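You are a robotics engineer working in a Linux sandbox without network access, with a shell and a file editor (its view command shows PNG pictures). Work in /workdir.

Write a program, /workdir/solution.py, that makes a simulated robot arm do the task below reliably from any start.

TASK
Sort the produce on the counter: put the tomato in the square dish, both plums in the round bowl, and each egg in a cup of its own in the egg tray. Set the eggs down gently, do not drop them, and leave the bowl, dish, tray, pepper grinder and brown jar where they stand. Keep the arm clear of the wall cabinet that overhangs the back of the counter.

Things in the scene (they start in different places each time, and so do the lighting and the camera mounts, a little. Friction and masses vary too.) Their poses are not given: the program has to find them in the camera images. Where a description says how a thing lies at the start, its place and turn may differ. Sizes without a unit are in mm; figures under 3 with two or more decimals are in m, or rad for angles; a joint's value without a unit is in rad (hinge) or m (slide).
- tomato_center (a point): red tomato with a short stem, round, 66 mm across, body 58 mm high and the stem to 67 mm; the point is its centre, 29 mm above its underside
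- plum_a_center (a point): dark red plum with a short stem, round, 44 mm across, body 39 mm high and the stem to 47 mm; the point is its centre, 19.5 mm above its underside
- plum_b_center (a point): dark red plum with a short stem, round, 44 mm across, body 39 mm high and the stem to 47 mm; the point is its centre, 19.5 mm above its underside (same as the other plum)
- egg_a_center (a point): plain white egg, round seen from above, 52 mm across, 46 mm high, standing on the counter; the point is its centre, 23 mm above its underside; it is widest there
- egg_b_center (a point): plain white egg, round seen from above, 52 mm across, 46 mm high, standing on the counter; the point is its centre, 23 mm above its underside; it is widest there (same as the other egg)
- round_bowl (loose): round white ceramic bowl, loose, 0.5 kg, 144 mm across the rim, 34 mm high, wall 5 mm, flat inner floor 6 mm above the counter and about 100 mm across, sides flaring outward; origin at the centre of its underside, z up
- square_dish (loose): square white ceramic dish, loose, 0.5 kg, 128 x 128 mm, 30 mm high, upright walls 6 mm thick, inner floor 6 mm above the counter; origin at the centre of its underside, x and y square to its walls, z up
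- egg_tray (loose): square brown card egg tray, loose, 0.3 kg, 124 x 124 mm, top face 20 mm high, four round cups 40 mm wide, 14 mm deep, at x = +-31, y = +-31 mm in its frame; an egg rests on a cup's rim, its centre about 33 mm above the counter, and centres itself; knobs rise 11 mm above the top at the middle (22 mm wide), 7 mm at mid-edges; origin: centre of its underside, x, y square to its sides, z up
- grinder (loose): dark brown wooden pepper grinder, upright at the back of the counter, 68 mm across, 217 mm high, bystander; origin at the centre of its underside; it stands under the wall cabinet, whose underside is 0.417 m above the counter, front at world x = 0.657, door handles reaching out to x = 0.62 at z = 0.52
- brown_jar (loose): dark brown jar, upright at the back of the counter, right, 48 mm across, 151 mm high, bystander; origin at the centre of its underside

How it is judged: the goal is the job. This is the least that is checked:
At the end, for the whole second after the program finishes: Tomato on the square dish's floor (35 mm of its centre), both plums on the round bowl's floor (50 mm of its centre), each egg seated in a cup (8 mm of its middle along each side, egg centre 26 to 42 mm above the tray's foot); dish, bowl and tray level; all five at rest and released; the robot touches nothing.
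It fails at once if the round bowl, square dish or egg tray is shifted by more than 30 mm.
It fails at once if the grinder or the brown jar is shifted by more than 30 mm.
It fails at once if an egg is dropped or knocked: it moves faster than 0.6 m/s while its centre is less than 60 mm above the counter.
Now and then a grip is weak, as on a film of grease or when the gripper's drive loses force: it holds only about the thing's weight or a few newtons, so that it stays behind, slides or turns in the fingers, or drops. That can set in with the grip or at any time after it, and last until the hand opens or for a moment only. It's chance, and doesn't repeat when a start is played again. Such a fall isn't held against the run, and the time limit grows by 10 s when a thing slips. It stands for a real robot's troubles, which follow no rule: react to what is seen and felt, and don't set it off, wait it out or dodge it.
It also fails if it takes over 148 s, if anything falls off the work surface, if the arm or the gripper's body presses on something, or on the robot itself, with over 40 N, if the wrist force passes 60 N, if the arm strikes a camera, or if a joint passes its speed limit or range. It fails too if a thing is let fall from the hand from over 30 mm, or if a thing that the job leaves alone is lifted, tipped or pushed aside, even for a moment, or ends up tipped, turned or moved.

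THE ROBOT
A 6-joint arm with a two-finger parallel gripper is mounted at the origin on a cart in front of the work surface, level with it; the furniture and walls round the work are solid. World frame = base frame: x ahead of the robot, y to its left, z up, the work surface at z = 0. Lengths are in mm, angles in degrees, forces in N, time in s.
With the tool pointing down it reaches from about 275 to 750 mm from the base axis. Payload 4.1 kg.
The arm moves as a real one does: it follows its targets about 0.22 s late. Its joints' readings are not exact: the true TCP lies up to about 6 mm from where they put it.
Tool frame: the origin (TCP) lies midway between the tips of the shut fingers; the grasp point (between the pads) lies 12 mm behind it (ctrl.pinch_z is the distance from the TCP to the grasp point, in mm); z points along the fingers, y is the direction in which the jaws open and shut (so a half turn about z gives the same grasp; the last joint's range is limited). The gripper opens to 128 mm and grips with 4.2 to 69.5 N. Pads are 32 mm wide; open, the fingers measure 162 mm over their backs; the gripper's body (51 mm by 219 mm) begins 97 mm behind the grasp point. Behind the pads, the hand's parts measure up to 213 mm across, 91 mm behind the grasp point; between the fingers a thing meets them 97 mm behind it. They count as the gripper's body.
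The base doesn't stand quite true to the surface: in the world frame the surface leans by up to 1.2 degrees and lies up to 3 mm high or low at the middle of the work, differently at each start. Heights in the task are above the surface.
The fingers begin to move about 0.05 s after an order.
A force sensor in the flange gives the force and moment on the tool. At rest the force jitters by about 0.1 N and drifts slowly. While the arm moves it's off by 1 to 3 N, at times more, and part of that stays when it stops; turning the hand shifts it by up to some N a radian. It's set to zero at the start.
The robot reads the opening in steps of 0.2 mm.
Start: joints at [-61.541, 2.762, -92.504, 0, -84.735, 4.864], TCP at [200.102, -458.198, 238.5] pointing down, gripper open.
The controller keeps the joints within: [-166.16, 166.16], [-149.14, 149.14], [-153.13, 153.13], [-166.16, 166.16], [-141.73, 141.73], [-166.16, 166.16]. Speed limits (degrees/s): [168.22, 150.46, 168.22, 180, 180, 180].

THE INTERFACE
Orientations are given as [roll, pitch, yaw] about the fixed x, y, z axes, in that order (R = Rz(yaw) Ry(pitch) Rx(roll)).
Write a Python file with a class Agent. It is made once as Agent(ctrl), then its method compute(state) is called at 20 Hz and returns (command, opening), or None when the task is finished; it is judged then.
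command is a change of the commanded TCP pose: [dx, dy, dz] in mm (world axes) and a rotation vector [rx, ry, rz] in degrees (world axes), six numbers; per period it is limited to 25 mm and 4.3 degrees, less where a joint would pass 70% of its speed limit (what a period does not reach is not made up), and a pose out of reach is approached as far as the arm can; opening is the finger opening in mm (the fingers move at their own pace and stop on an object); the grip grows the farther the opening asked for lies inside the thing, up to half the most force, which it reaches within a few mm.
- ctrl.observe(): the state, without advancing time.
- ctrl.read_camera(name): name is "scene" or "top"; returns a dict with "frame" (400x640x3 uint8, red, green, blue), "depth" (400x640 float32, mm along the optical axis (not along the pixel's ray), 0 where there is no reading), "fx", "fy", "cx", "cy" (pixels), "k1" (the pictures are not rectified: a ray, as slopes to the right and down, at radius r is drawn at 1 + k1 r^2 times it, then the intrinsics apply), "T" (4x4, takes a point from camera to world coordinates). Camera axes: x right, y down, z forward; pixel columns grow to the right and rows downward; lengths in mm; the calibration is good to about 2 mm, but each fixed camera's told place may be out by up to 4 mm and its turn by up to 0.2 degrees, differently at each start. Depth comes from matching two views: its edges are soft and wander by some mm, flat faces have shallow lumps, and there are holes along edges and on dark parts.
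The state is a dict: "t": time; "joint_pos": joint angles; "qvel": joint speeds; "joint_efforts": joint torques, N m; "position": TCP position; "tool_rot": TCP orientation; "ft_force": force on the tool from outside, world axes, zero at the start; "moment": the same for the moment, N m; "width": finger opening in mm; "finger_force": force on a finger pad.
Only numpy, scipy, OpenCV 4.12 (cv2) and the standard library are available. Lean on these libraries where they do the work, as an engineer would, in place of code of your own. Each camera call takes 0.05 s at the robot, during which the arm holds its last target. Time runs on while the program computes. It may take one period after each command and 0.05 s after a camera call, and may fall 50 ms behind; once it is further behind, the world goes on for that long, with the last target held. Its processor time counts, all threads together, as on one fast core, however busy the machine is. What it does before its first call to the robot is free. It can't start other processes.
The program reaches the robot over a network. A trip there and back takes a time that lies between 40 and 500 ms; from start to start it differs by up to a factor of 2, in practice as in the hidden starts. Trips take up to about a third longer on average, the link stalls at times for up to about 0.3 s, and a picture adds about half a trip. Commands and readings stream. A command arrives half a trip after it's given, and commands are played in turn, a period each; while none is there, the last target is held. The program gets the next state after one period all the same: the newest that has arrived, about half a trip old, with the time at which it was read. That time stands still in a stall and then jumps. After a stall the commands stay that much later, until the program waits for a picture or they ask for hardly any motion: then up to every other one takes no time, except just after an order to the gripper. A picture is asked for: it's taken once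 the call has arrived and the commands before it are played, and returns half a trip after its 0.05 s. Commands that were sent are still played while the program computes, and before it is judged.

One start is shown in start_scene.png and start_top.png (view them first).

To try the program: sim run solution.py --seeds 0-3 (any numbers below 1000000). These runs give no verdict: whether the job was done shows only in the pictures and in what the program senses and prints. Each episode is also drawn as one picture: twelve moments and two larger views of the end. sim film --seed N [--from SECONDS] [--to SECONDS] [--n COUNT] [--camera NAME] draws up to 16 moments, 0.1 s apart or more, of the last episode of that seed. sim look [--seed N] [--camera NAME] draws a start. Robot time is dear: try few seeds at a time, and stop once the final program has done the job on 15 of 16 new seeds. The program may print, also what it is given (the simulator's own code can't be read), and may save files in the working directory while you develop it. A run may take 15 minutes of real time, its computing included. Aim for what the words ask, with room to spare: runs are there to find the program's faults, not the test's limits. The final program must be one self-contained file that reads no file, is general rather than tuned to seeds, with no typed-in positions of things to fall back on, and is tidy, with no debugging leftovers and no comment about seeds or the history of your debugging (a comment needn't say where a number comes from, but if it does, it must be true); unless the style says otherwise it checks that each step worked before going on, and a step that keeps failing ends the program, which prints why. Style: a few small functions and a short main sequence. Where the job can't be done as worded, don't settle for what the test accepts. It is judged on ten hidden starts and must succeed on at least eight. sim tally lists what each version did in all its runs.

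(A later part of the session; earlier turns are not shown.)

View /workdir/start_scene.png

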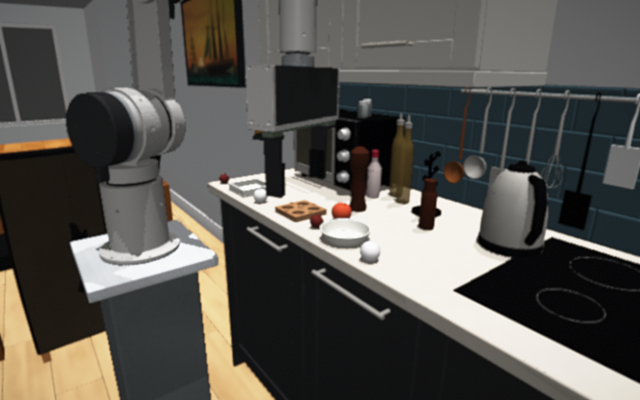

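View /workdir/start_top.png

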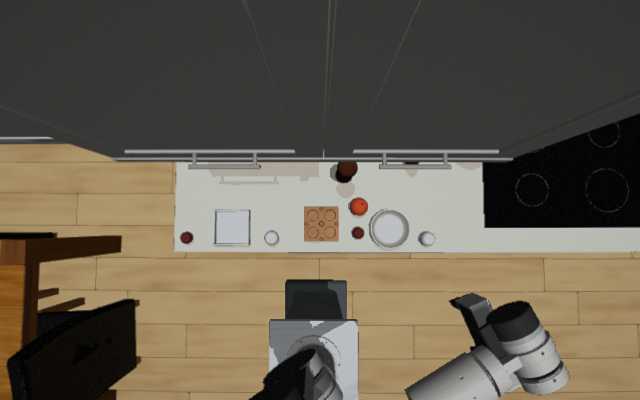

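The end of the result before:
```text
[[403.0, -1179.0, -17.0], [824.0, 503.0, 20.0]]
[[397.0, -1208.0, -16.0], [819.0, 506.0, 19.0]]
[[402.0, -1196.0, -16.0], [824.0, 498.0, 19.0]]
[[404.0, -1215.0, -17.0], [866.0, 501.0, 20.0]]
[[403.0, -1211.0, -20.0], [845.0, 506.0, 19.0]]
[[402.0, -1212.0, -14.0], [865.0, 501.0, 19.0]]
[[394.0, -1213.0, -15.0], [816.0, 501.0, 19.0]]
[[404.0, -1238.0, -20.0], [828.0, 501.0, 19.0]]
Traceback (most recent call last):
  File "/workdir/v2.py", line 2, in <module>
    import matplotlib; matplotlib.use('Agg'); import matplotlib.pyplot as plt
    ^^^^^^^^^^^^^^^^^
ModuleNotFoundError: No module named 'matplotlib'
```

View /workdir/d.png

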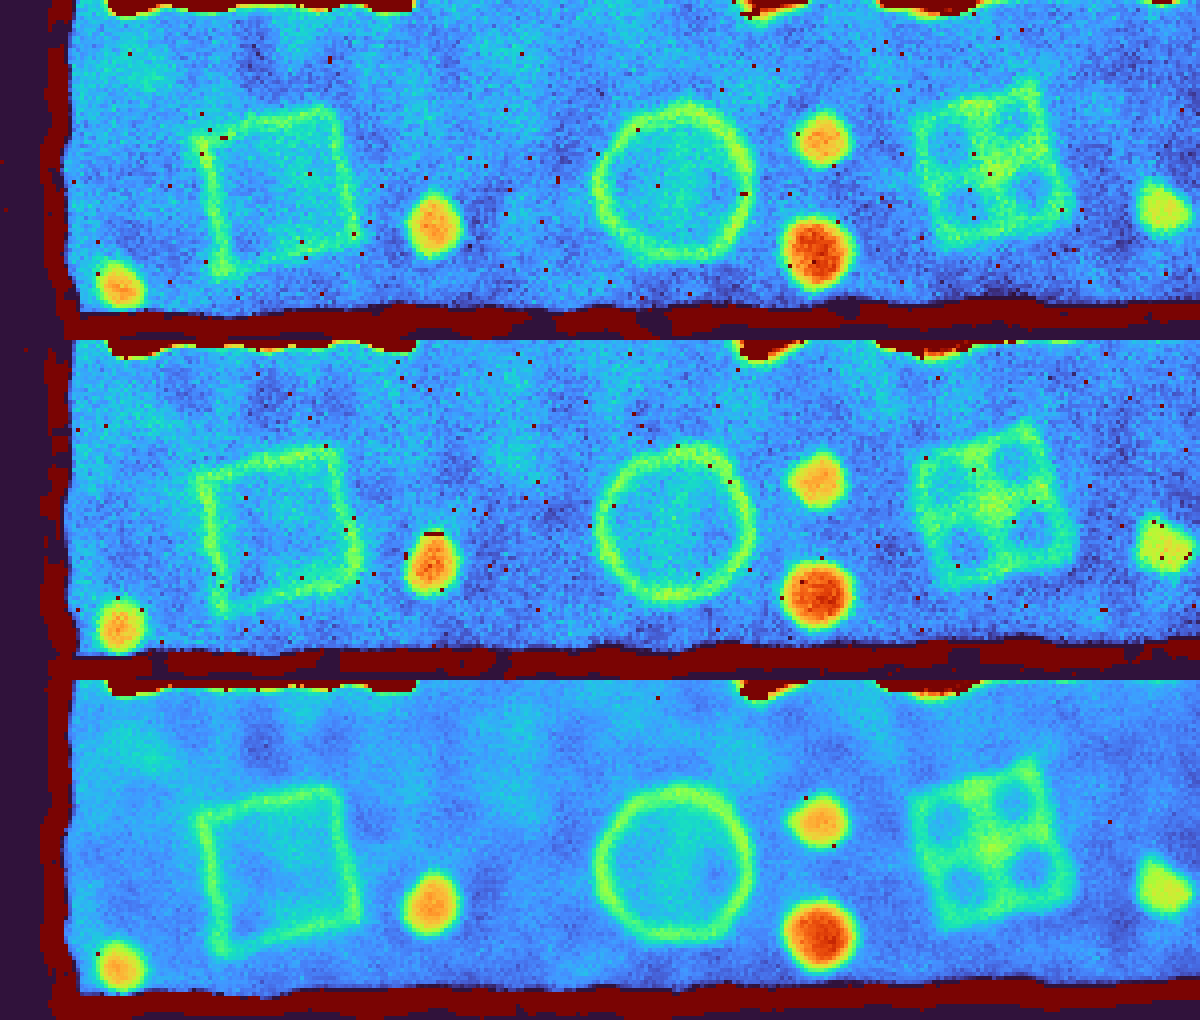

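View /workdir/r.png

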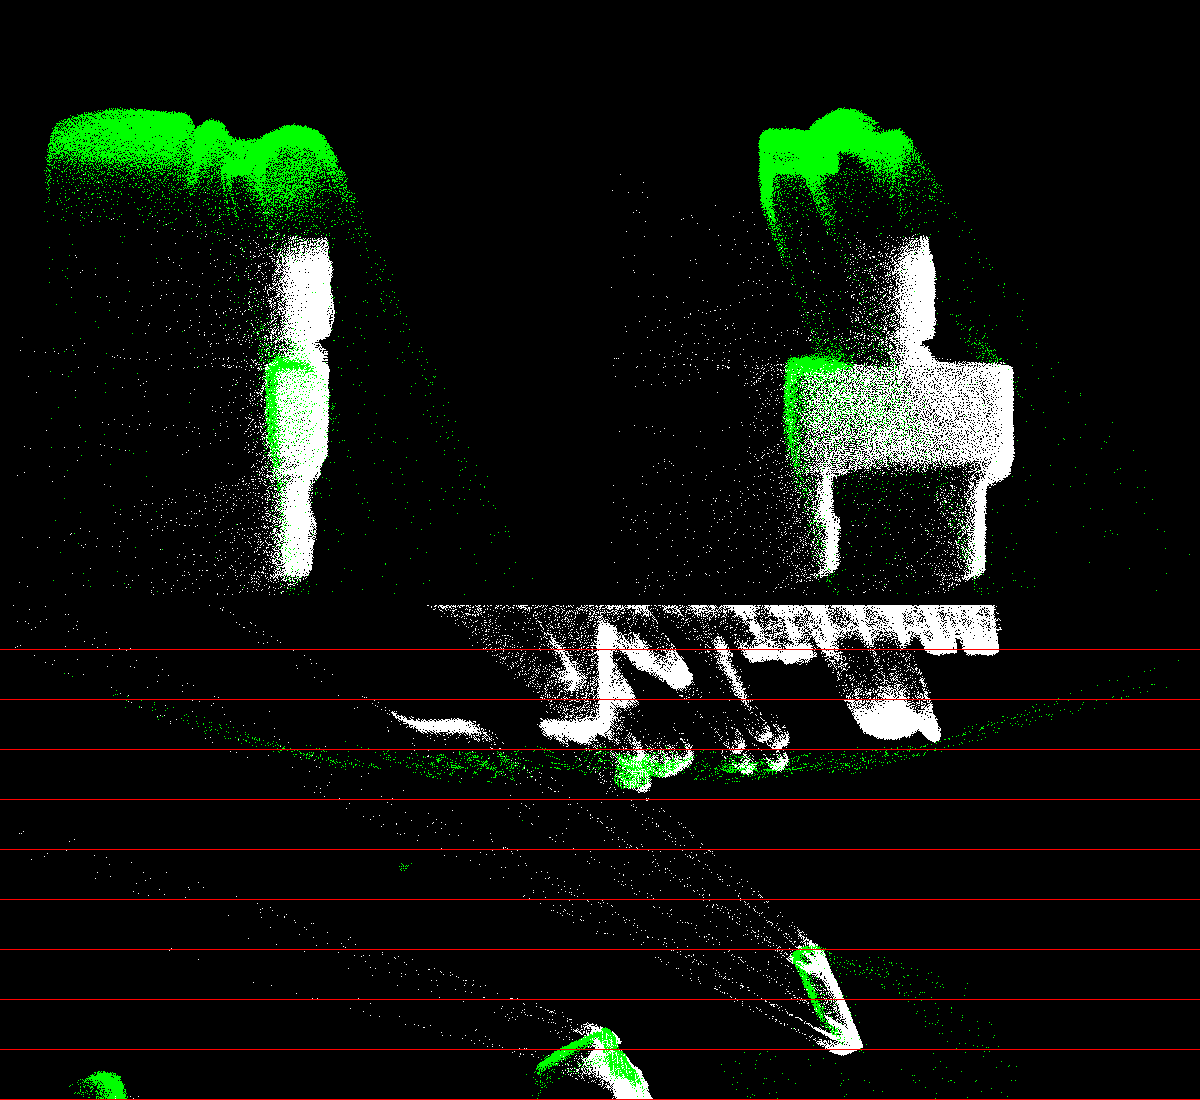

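```bash
cd /workdir; cat > v3.py <<'E'
from v import *
from scipy.spatial.transform import Rotation as Ro
im=np.zeros((600,1800,3),'uint8')
R=Ro.from_euler('z',-61.54,degrees=True).as_matrix()
for i in range(8):
  d=pickle.load(open(f'data/s{i}.pkl','rb'))
  c=d['top'][0];W=cloud(c)[c['depth']>0];P=(W-[200.1,-458.1,238.3])@R
  P=P[(abs(P[:,:2])<290).all(1)&(P[:,2]>370)&(P[:,2]<500)]
  Q=P[P[:,0]>-50]; print(np.percentile(Q,[.2,99.8],axis=0).round().tolist())
  P=P.astype(int)
  im[300-P[:,0],300-P[:,1]]=cv2.applyColorMap(((P[:,2]-370)*2).astype('uint8'),cv2.COLORMAP_TURBO)[:,0]
  H=W[(W[:,2]>500)&(W[:,2]<560)&(W[:,0]>600)&(W[:,0]<645)&(abs(W[:,1])<590)].astype(int); im[900-H[:,0],1200-H[:,1]]=255
  P=cloud(c);f=c['frame'].astype('f4');roi=(P[...,0]>410)&(P[...,0]<620)&(abs(P[...,1])<495)&(c['depth']>0)&(abs(P[...,2])<90)
  w=np.median(f[roi],0);A=np.c_[P[roi][:,:2],np.ones(roi.sum())];z=P[roi][:,2];k=z<99
  for t in(10,6,4,4,4): p=np.linalg.lstsq(A[k],z[k])[0];k=abs(z-A@p)<t
  h=P[...,2]-P[...,:2]@p[:2]-p[2];print(w,np.degrees(p[:2]).round(2),p@[500,0,1])
  hsv=cv2.cvtColor(f/w,cv2.COLOR_RGB2HSV);hsv[...,0]=(hsv[...,0]+180)%360-180
  n,l=cv2.connectedComponents((roi&(h>14)).astype('uint8'))
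  for j in range(1,n):
    m=l==j
    if m.sum()>50 and np.median(hsv[m][:,1])>.15: print('   ',m.sum(),P[m].mean(0).round(),np.percentile(hsv[m],[20,50,80],axis=0).T.round(2).tolist())
cv2.circle(im,(300,300),3,(255,255,255));cv2.imwrite('r.png',im)
E
python3 v3.py
```

View /workdir/r.png

```text
[[-50.0, -22.0, 372.0], [50.0, 141.0, 447.0]]
[189. 183. 173.] [0.08 0.55] 4.2268936629470195
    665 [552.   8.  24.] [[28.47, 29.01, 29.74], [0.45, 0.46, 0.47], [0.76, 0.82, 0.84]]
    113 [519. 400.  36.] [[0.25, 1.7, 3.22], [0.4, 0.6, 0.63], [0.32, 0.4, 0.45]]
    325 [ 474. -125.   46.] [[9.85, 12.7, 13.37], [0.21, 0.77, 0.78], [0.68, 0.81, 0.89]]
    87 [ 481. -202.   32.] [[0.24, 1.44, 2.83], [0.42, 0.61, 0.63], [0.37, 0.43, 0.46]]
[[-50.0, -34.0, 371.0], [42.0, 140.0, 444.0]]
[190. 181. 165.] [-1.06  0.12] 1.5466331680785448
    417 [ 546. -273.   18.] [[27.99, 28.75, 29.25], [0.45, 0.45, 0.46], [0.74, 0.84, 0.86]]
    348 [515. 426.  42.] [[8.83, 12.56, 13.24], [0.19, 0.77, 0.79], [0.67, 0.81, 0.96]]
    86 [ 473. -424.   27.] [[0.22, 1.5, 3.6], [0.59, 0.62, 0.64], [0.36, 0.41, 0.46]]
    103 [ 433. -113.   29.] [[0.39, 1.7, 2.76], [0.46, 0.61, 0.64], [0.38, 0.43, 0.48]]
[[-50.0, -28.0, 373.0], [51.0, 140.0, 450.0]]
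[190. 183. 177.] [0.83 0.18] 2.153371757959315
    461 [ 529. -346.   20.] [[30.84, 31.9, 32.47], [0.41, 0.42, 0.43], [0.66, 0.71, 0.74]]
    102 [ 487. -479.   27.] [[0.11, 1.7, 3.44], [0.42, 0.61, 0.64], [0.35, 0.41, 0.46]]
    276 [ 453. -174.   41.] [[10.94, 12.9, 13.42], [0.63, 0.77, 0.79], [0.65, 0.78, 0.88]]
    115 [430. 443.  33.] [[-0.02, 1.55, 3.33], [0.22, 0.6, 0.63], [0.35, 0.42, 0.49]]
[[-50.0, -27.0, 372.0], [50.0, 142.0, 450.0]]
[220. 212. 199.] [0.57 0.92] 6.679835641027193
    251 [552. 147.  50.] [[11.62, 12.8, 13.35], [0.71, 0.78, 0.79], [0.55, 0.75, 0.84]]
    592 [491.  16.  26.] [[31.47, 32.0, 32.72], [0.45, 0.46, 0.46], [0.63, 0.72, 0.74]]
    119 [ 512. -170.   33.] [[0.36, 1.93, 3.79], [0.18, 0.6, 0.64], [0.35, 0.43, 0.48]]
    125 [ 434. -160.   32.] [[0.44, 1.84, 3.44], [0.14, 0.61, 0.65], [0.34, 0.41, 0.47]]
[[-50.0, -24.0, 372.0], [46.0, 137.0, 442.0]]
[208. 211. 217.] [-1.16  0.82] -5.384256631069371
    694 [516. 323.  18.] [[32.58, 33.59, 34.66], [0.52, 0.53, 0.53], [0.87, 0.98, 1.0]]
    290 [ 479. -460.   29.] [[11.39, 13.26, 14.89], [0.51, 0.8, 0.82], [0.7, 0.9, 0.99]]
    112 [496. 466.  27.] [[-1.09, 3.9, 5.02], [0.09, 0.67, 0.7], [0.43, 0.49, 0.61]]
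    112 [457. 203.  28.] [[2.39, 4.3, 5.58], [0.27, 0.67, 0.69], [0.42, 0.5, 0.55]]
[[-50.0, -12.0, 373.0], [49.0, 139.0, 447.0]]
[180. 178. 181.] [-1.63  0.09] 5.730257503300971
    418 [ 533. -328.   22.] [[32.85, 33.51, 34.07], [0.41, 0.43, 0.44], [0.76, 0.83, 0.86]]
    105 [ 553. -124.   30.] [[2.58, 3.71, 5.53], [0.26, 0.38, 0.43], [0.48, 0.53, 0.58]]
    314 [ 476. -461.   49.] [[10.61, 11.5, 12.41], [0.32, 0.64, 0.67], [0.7, 0.87, 0.98]]
    104 [471. 103.  32.] [[3.35, 5.13, 6.99], [0.27, 0.4, 0.43], [0.49, 0.54, 0.58]]
[[-50.0, -24.0, 371.0], [44.0, 135.0, 443.0]]
[212. 215. 219.] [-1.74 -0.29] 1.0132869178179558
    150 [ 571. -169.   28.] [[2.86, 4.12, 17.23], [0.05, 0.61, 0.67], [0.43, 0.53, 0.94]]
    342 [511. -48.  18.] [[30.06, 30.62, 31.07], [0.49, 0.5, 0.5], [0.75, 0.84, 0.87]]
    276 [507.  95.  42.] [[12.35, 13.37, 14.25], [0.69, 0.79, 0.81], [0.73, 0.92, 1.0]]
    120 [ 431. -201.   32.] [[3.06, 4.16, 5.6], [0.13, 0.65, 0.67], [0.42, 0.51, 0.6]]
[[-50.0, -28.0, 372.0], [49.0, 139.0, 446.0]]
[188. 187. 181.] [0.77 0.96] 3.9829856052673516
    646 [492. 234.  26.] [[32.71, 33.29, 34.02], [0.48, 0.48, 0.49], [0.65, 0.74, 0.77]]
    111 [ 523. -159.   30.] [[0.12, 2.06, 3.45], [0.16, 0.64, 0.67], [0.39, 0.45, 0.53]]
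    314 [473. 389.  52.] [[9.32, 12.65, 13.29], [0.42, 0.79, 0.81], [0.66, 0.82, 0.92]]
    109 [ 464. -128.   27.] [[1.45, 2.27, 4.76], [0.3, 0.65, 0.67], [0.36, 0.45, 0.49]]
```

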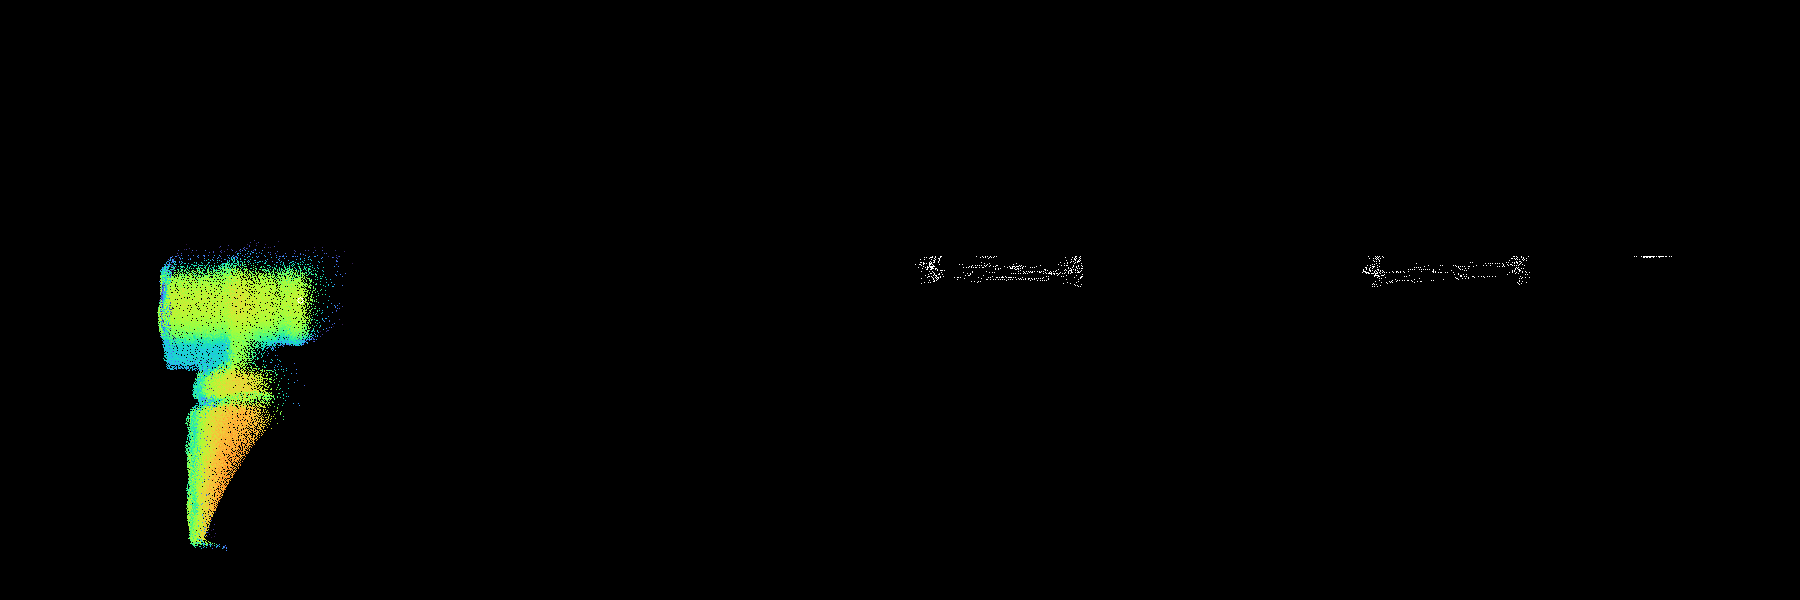

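```bash
cd /workdir; cat > p1.py <<'E'
"""Sort the produce: tomato into the dish, plums into the bowl, eggs into the tray.

Lengths are in mm, angles in degrees, forces in N. Positions are (x, y, height above the
counter) unless called world. Whatever moves the robot is a generator of its commands.
"""
from collections import namedtuple

import cv2
import numpy as np
from scipy import ndimage
from scipy.spatial.transform import Rotation

Kind = namedtuple("Kind", "name radius half_height count home")
Item = namedtuple("Item", "kind centre")
Container = namedtuple("Container", "xy angle")

TOMATO = Kind("tomato", 33, 29, 1, "dish")
PLUM = Kind("plum", 22, 19.5, 2, "bowl")
EGG = Kind("egg", 26, 23, 2, "tray")
KINDS = (TOMATO, PLUM, EGG)
CUPS = 31 * np.array([[1, 1], [1, -1], [-1, 1], [-1, -1]])
FLOOR = 6           # inner floor of the bowl and of the dish
SEAT = 33           # centre of an egg in a cup
GRID = np.dstack(np.mgrid[330:760:2, -720:720:2]).astype(float)     # the region searched


class Failure(Exception):
    """The job cannot go on."""


# ---------------------------------------------------------------- geometry

def norm(v):
    return np.linalg.norm(v, axis=-1)


def turned(xy, angle):
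    c, s = np.cos(np.radians(angle)), np.sin(np.radians(angle))
    return np.asarray(xy) @ [[c, s], [-s, c]]


def at_height(xy, height):
    return np.insert(np.asarray(xy, float), 2, height, axis=-1)


def circle(radius, n=64):
    a = np.linspace(0, 2 * np.pi, n, endpoint=False)
    return radius * np.c_[np.cos(a), np.sin(a)]


def square(half):
    return half * circle(1) / abs(circle(1)).max(axis=1, keepdims=True)


def patch(half, step=2):
    return np.dstack(np.mgrid[-half:half + step:step, -half:half + step:step])


# ---------------------------------------------------------------- seeing

class View:
    """A few pictures of the top camera, merged into colours and heights above the counter."""

    def __init__(self, ctrl, shots, plane=None):
        pictures = [ctrl.read_camera("top") for _ in range(shots)]
        self.cam = cam = pictures[0]
        depths = np.array([p["depth"] for p in pictures])
        depth = depths.sum(0) / np.maximum((depths > 0).sum(0), 1)
        drawn = (np.dstack(np.indices(depth.shape)[::-1]) - [cam["cx"], cam["cy"]]) / [cam["fx"], cam["fy"]]
        rays = drawn
        for _ in range(3):
            rays = drawn / (1 + cam["k1"] * norm(rays)[..., None] ** 2)
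        self.points = (at_height(rays, 1) * depth[..., None]) @ cam["T"][:3, :3].T + cam["T"][:3, 3]
        xy, height = self.points[..., :2], self.points[..., 2]
        self.searched = ((xy > GRID[0, 0]) & (xy < GRID[-1, -1])).all(-1)
        rgb = np.mean([p["frame"] for p in pictures], axis=0, dtype=np.float32)
        counter = self.searched & (abs(height) < 25)
        self.rgb = rgb / np.median(rgb[counter], axis=0)
        self.plane = fit_plane(self.points[counter & (self.rgb[..., 2] > 0.7)]) if plane is None else plane
        height -= at_height(xy, 1) @ self.plane

    def sample(self, image, xy, height):
        """The image's values where the points xy, at that height, are drawn."""
        cam = self.cam
        world = at_height(xy, at_height(xy, 1) @ self.plane + height)
        seen = (world - cam["T"][:3, 3]) @ cam["T"][:3, :3]
        rays = seen[..., :2] / seen[..., 2:]
        pixels = rays * (1 + cam["k1"] * norm(rays)[..., None] ** 2) * [cam["fx"], cam["fy"]] + [cam["cx"], cam["cy"]]
        return cv2.remap(np.float32(image), np.float32(pixels), None, cv2.INTER_LINEAR)

    def maps(self):
        """Height, hue, saturation and brightness (the counter's is 1) over GRID."""
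        both = self.sample(np.dstack([self.rgb, self.points[..., 2]]), GRID, 25)
        hue, saturation, value = cv2.split(cv2.cvtColor(both[..., :3].copy(), cv2.COLOR_RGB2HSV))
        height = cv2.medianBlur(np.where((both[..., 3] > -20) & (both[..., 3] < 100), both[..., 3], 0), 5)
        return height, (hue + 180) % 360 - 180, saturation, value

    def snap(self, xy, outline, height):
        """Shift an outline by a few mm onto the colour edges, which are sharper than those in depth."""
        shifted = xy + patch(5, 0.5).reshape(-1, 1, 2)
        across = 2 * outline / norm(outline)[:, None]
        outer, inner = (self.sample(self.rgb, shifted + outline + side * across, height) for side in (1, -1))
        return shifted[np.sqrt(norm(outer - inner)).mean(axis=1).argmax(), 0]


def fit_plane(points):
    rows, z = at_height(points[:, :2], 1), points[:, 2]
    plane = np.zeros(3)
    for tolerance in (30, 10, 6, 4, 4):
        near = abs(rows @ plane - z) < tolerance
        plane = np.linalg.lstsq(rows[near], z[near], rcond=None)[0]
    return plane


def best_match(image, template):
    """Correlation and place of the template's best match in an image over GRID."""
    half = len(template) // 2
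    image, template = np.float32(image), np.float32(template)
    energy = cv2.boxFilter(image ** 2, -1, template.shape, normalize=False)
    score = 2 * cv2.filter2D(image, -1, template) / (energy + (template ** 2).sum())
    return score.max(), GRID.reshape(-1, 2)[score.argmax()]
E
python3 - <<'E'
s=open('/workdir/p1.py').read()
s=s[:s.index('def best_match')]+'''def best_match(image, template, window):
    """Likeness (1 is perfect) and place of the template's best match in an image over GRID."""
    image, template = np.float32(image), np.float32(template * window)
    energy = cv2.filter2D(image ** 2, -1, np.float32(window)) + (template ** 2).sum()
    likeness = 2 * cv2.filter2D(image, -1, template) / energy
    return likeness.max(), GRID.reshape(-1, 2)[likeness.argmax()]


def find_containers(view):
    """Bowl and dish by the shape of their rims, the tray by its brown square."""
    height, hue, saturation, _ = view.maps()
    white = height * (saturation < 0.2)
    brown = np.clip(saturation / 0.45, 0, 1) * (abs(hue - 33) < 12) * ndimage.binary_dilation(height > 8, iterations=4)
    rounds = {0: norm(patch(96))}
    squares = {a: abs(turned(patch(96), -a)).max(-1) for a in range(-45, 45, 2)}
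    found = {}
    for name, image, shapes, radii, profile in (
            ("bowl", white, rounds, [50, 67, 72, 73], [FLOOR, 34, 34, 0]),
            ("dish", white, squares, [57, 58, 64, 65], [FLOOR, 30, 30, 0]),
            ("tray", brown, squares, [62, 64], [1, 0])):
        matches = [(*best_match(image, ndimage.gaussian_filter(np.interp(r, radii, profile), 1.5), r < radii[-1] + 8), a)
                   for a, r in shapes.items()]
        likeness, xy, angle = max(matches, key=lambda match: match[0])
        print(name, round(likeness,2), end='; ') #DBG
        if likeness < 0.8:
            raise Failure(f"the {name} is not to be seen")
        found[name] = Container(xy, angle)
    return found


def find_produce(view):
    """The tomato and the plums by their colours, the eggs as raised white discs."""
    height, hue, saturation, value = view.maps()
    raised = ndimage.grey_opening(height, size=7) > 24
    red = (saturation > 0.25) & (value > 0.25) & (abs(hue) < 21) & ndimage.binary_dilation(raised, iterations=6)
    images = {TOMATO: red & (hue > 7), PLUM: red, EGG: raised & (saturation < 0.2)}
    free = np.ones(height.shape, bool)
    items = []
    for kind in KINDS:
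        for _ in range(kind.count):
            r = norm(patch(40))
            likeness, xy = best_match(images[kind] & free, r < kind.radius - 1, r < kind.radius + 6)
            print(kind.name, round(likeness,2), end=' ') #DBG
            if likeness > 0.65:
                distance = norm(GRID - xy)
                free &= distance > kind.radius + 2
                level = np.median(height[distance < 10]) - kind.half_height
                print(round(level-kind.half_height,1),view.snap(xy, circle(kind.radius), level)-xy, end='; ') #DBG
                items.append(Item(kind, at_height(view.snap(xy, circle(kind.radius), level), level)))
    return items
'''
open('/workdir/p1.py','w').write(s)
E
cat > tp.py <<'E'
import pickle,time,sys,importlib
from p1 import *
class C:
    def __init__(s,l): s.l=iter(l)
    def read_camera(s,n): return next(s.l)
L=[]
for i in range(8):
    d=pickle.load(open(f'data/s{i}.pkl','rb'));t=time.process_time()
    v=View(C(d['top']),4);t1=time.process_time();cs=find_containers(v);t2=time.process_time();it=find_produce(v);print('\n',np.diff([t,t1,t2,time.process_time()]).round(2))
    row=[]
    for xy,o,h,k in [(c.xy,turned(o,c.angle),h,.75) for c,o,h in zip(cs.values(),(circle(72),square(64),square(62)),(34,30,20))]+[(x.centre[:2],circle(x.kind.radius,24),x.centre[2],.4) for x in it]:
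        im=np.clip(v.sample(v.rgb,xy+patch(120,1)*k,h)*200,0,255).astype('uint8')[...,::-1].copy()
        for p in o/k+120: cv2.circle(im,(round(p[1]),round(p[0])),1,(0,255,0),-1)
        row.append(im)
    L.append(np.hstack(row))
cv2.imwrite('r.png',np.vstack(L))
E
python3 tp.py
```

View /workdir/r.png

```text
bowl 0.93; dish 0.91; tray 0.99; tomato 0.98 2.3 [0. 0.]; plum 0.93 -1.7 [1.5 2. ]; plum 0.91 0.2 [ 1.  -0.5]; egg 0.95 -2.9 [1.5 5. ]; egg 0.87 -3.6 [ 5. -5.]; 
 [0.08 2.16 0.26]
bowl 0.93; dish 0.9; tray 0.98; tomato 0.96 -4.1 [-1.  -1.5]; plum 0.93 -3.9 [-0.5 -1. ]; plum 0.91 -4.1 [ 0.  -2.5]; egg 0.94 0.5 [-5.  5.]; egg 0.88 -4.1 [-3.  2.]; 
 [0.09 2.1  0.24]
bowl 0.92; dish 0.89; tray 0.96; tomato 0.98 -1.6 [1. 1.]; plum 0.94 -7.2 [ 0.5 -2.5]; plum 0.92 0.7 [ 1.5 -0.5]; egg 0.9 -2.0 [ 1. -2.]; egg 0.81 -4.7 [5. 4.]; 
 [0.08 2.05 0.23]
bowl 0.94; dish 0.92; tray 0.99; tomato 0.98 1.2 [0. 0.]; plum 0.92 -0.1 [ 2. -1.]; plum 0.92 -5.1 [ 1.5 -0.5]; egg 0.95 -5.5 [-1. -5.]; egg 0.9 -1.5 [ 2. -3.]; 
 [0.08 2.08 0.22]
bowl 0.93; dish 0.88; tray 1.0; tomato 0.94 -4.5 [0. 1.]; plum 0.94 2.6 [ 2.  -0.5]; plum 0.94 -3.9 [-0.5  2. ]; egg 0.9 -1.5 [2.5 5. ]; egg 0.89 -4.1 [2. 5.]; 
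 [0.08 1.65 0.16]
bowl 0.93; dish 0.89; tray 0.98; tomato 0.97 -1.8 [0.  2.5]; plum 0.88 -4.8 [1.  1.5]; plum 0.87 -5.1 [ 4.  -0.5]; egg 0.92 -4.5 [-3.5 -5. ]; egg 0.9 -3.4 [-2.   4.5]; 
 [0.06 1.33 0.17]
bowl 0.92; dish 0.9; tray 0.97; tomato 0.97 -3.2 [-0.5 -0.5]; plum 0.93 -2.2 [ 1.  -1.5]; plum 0.93 -2.0 [0. 0.]; egg 0.91 -1.7 [ 1. -5.]; egg 0.88 -0.7 [1.5 1. ]; 
 [0.06 1.46 0.18]
bowl 0.92; dish 0.9; tray 0.99; tomato 0.96 1.2 [ 2. -4.]; plum 0.93 -3.7 [ 1. -1.]; plum 0.93 -5.6 [ 1.5 -0.5]; egg 0.93 1.6 [ 2.  -0.5]; egg 0.8 -5.0 [-0.5 -1. ]; 
 [0.06 1.75 0.23]
```

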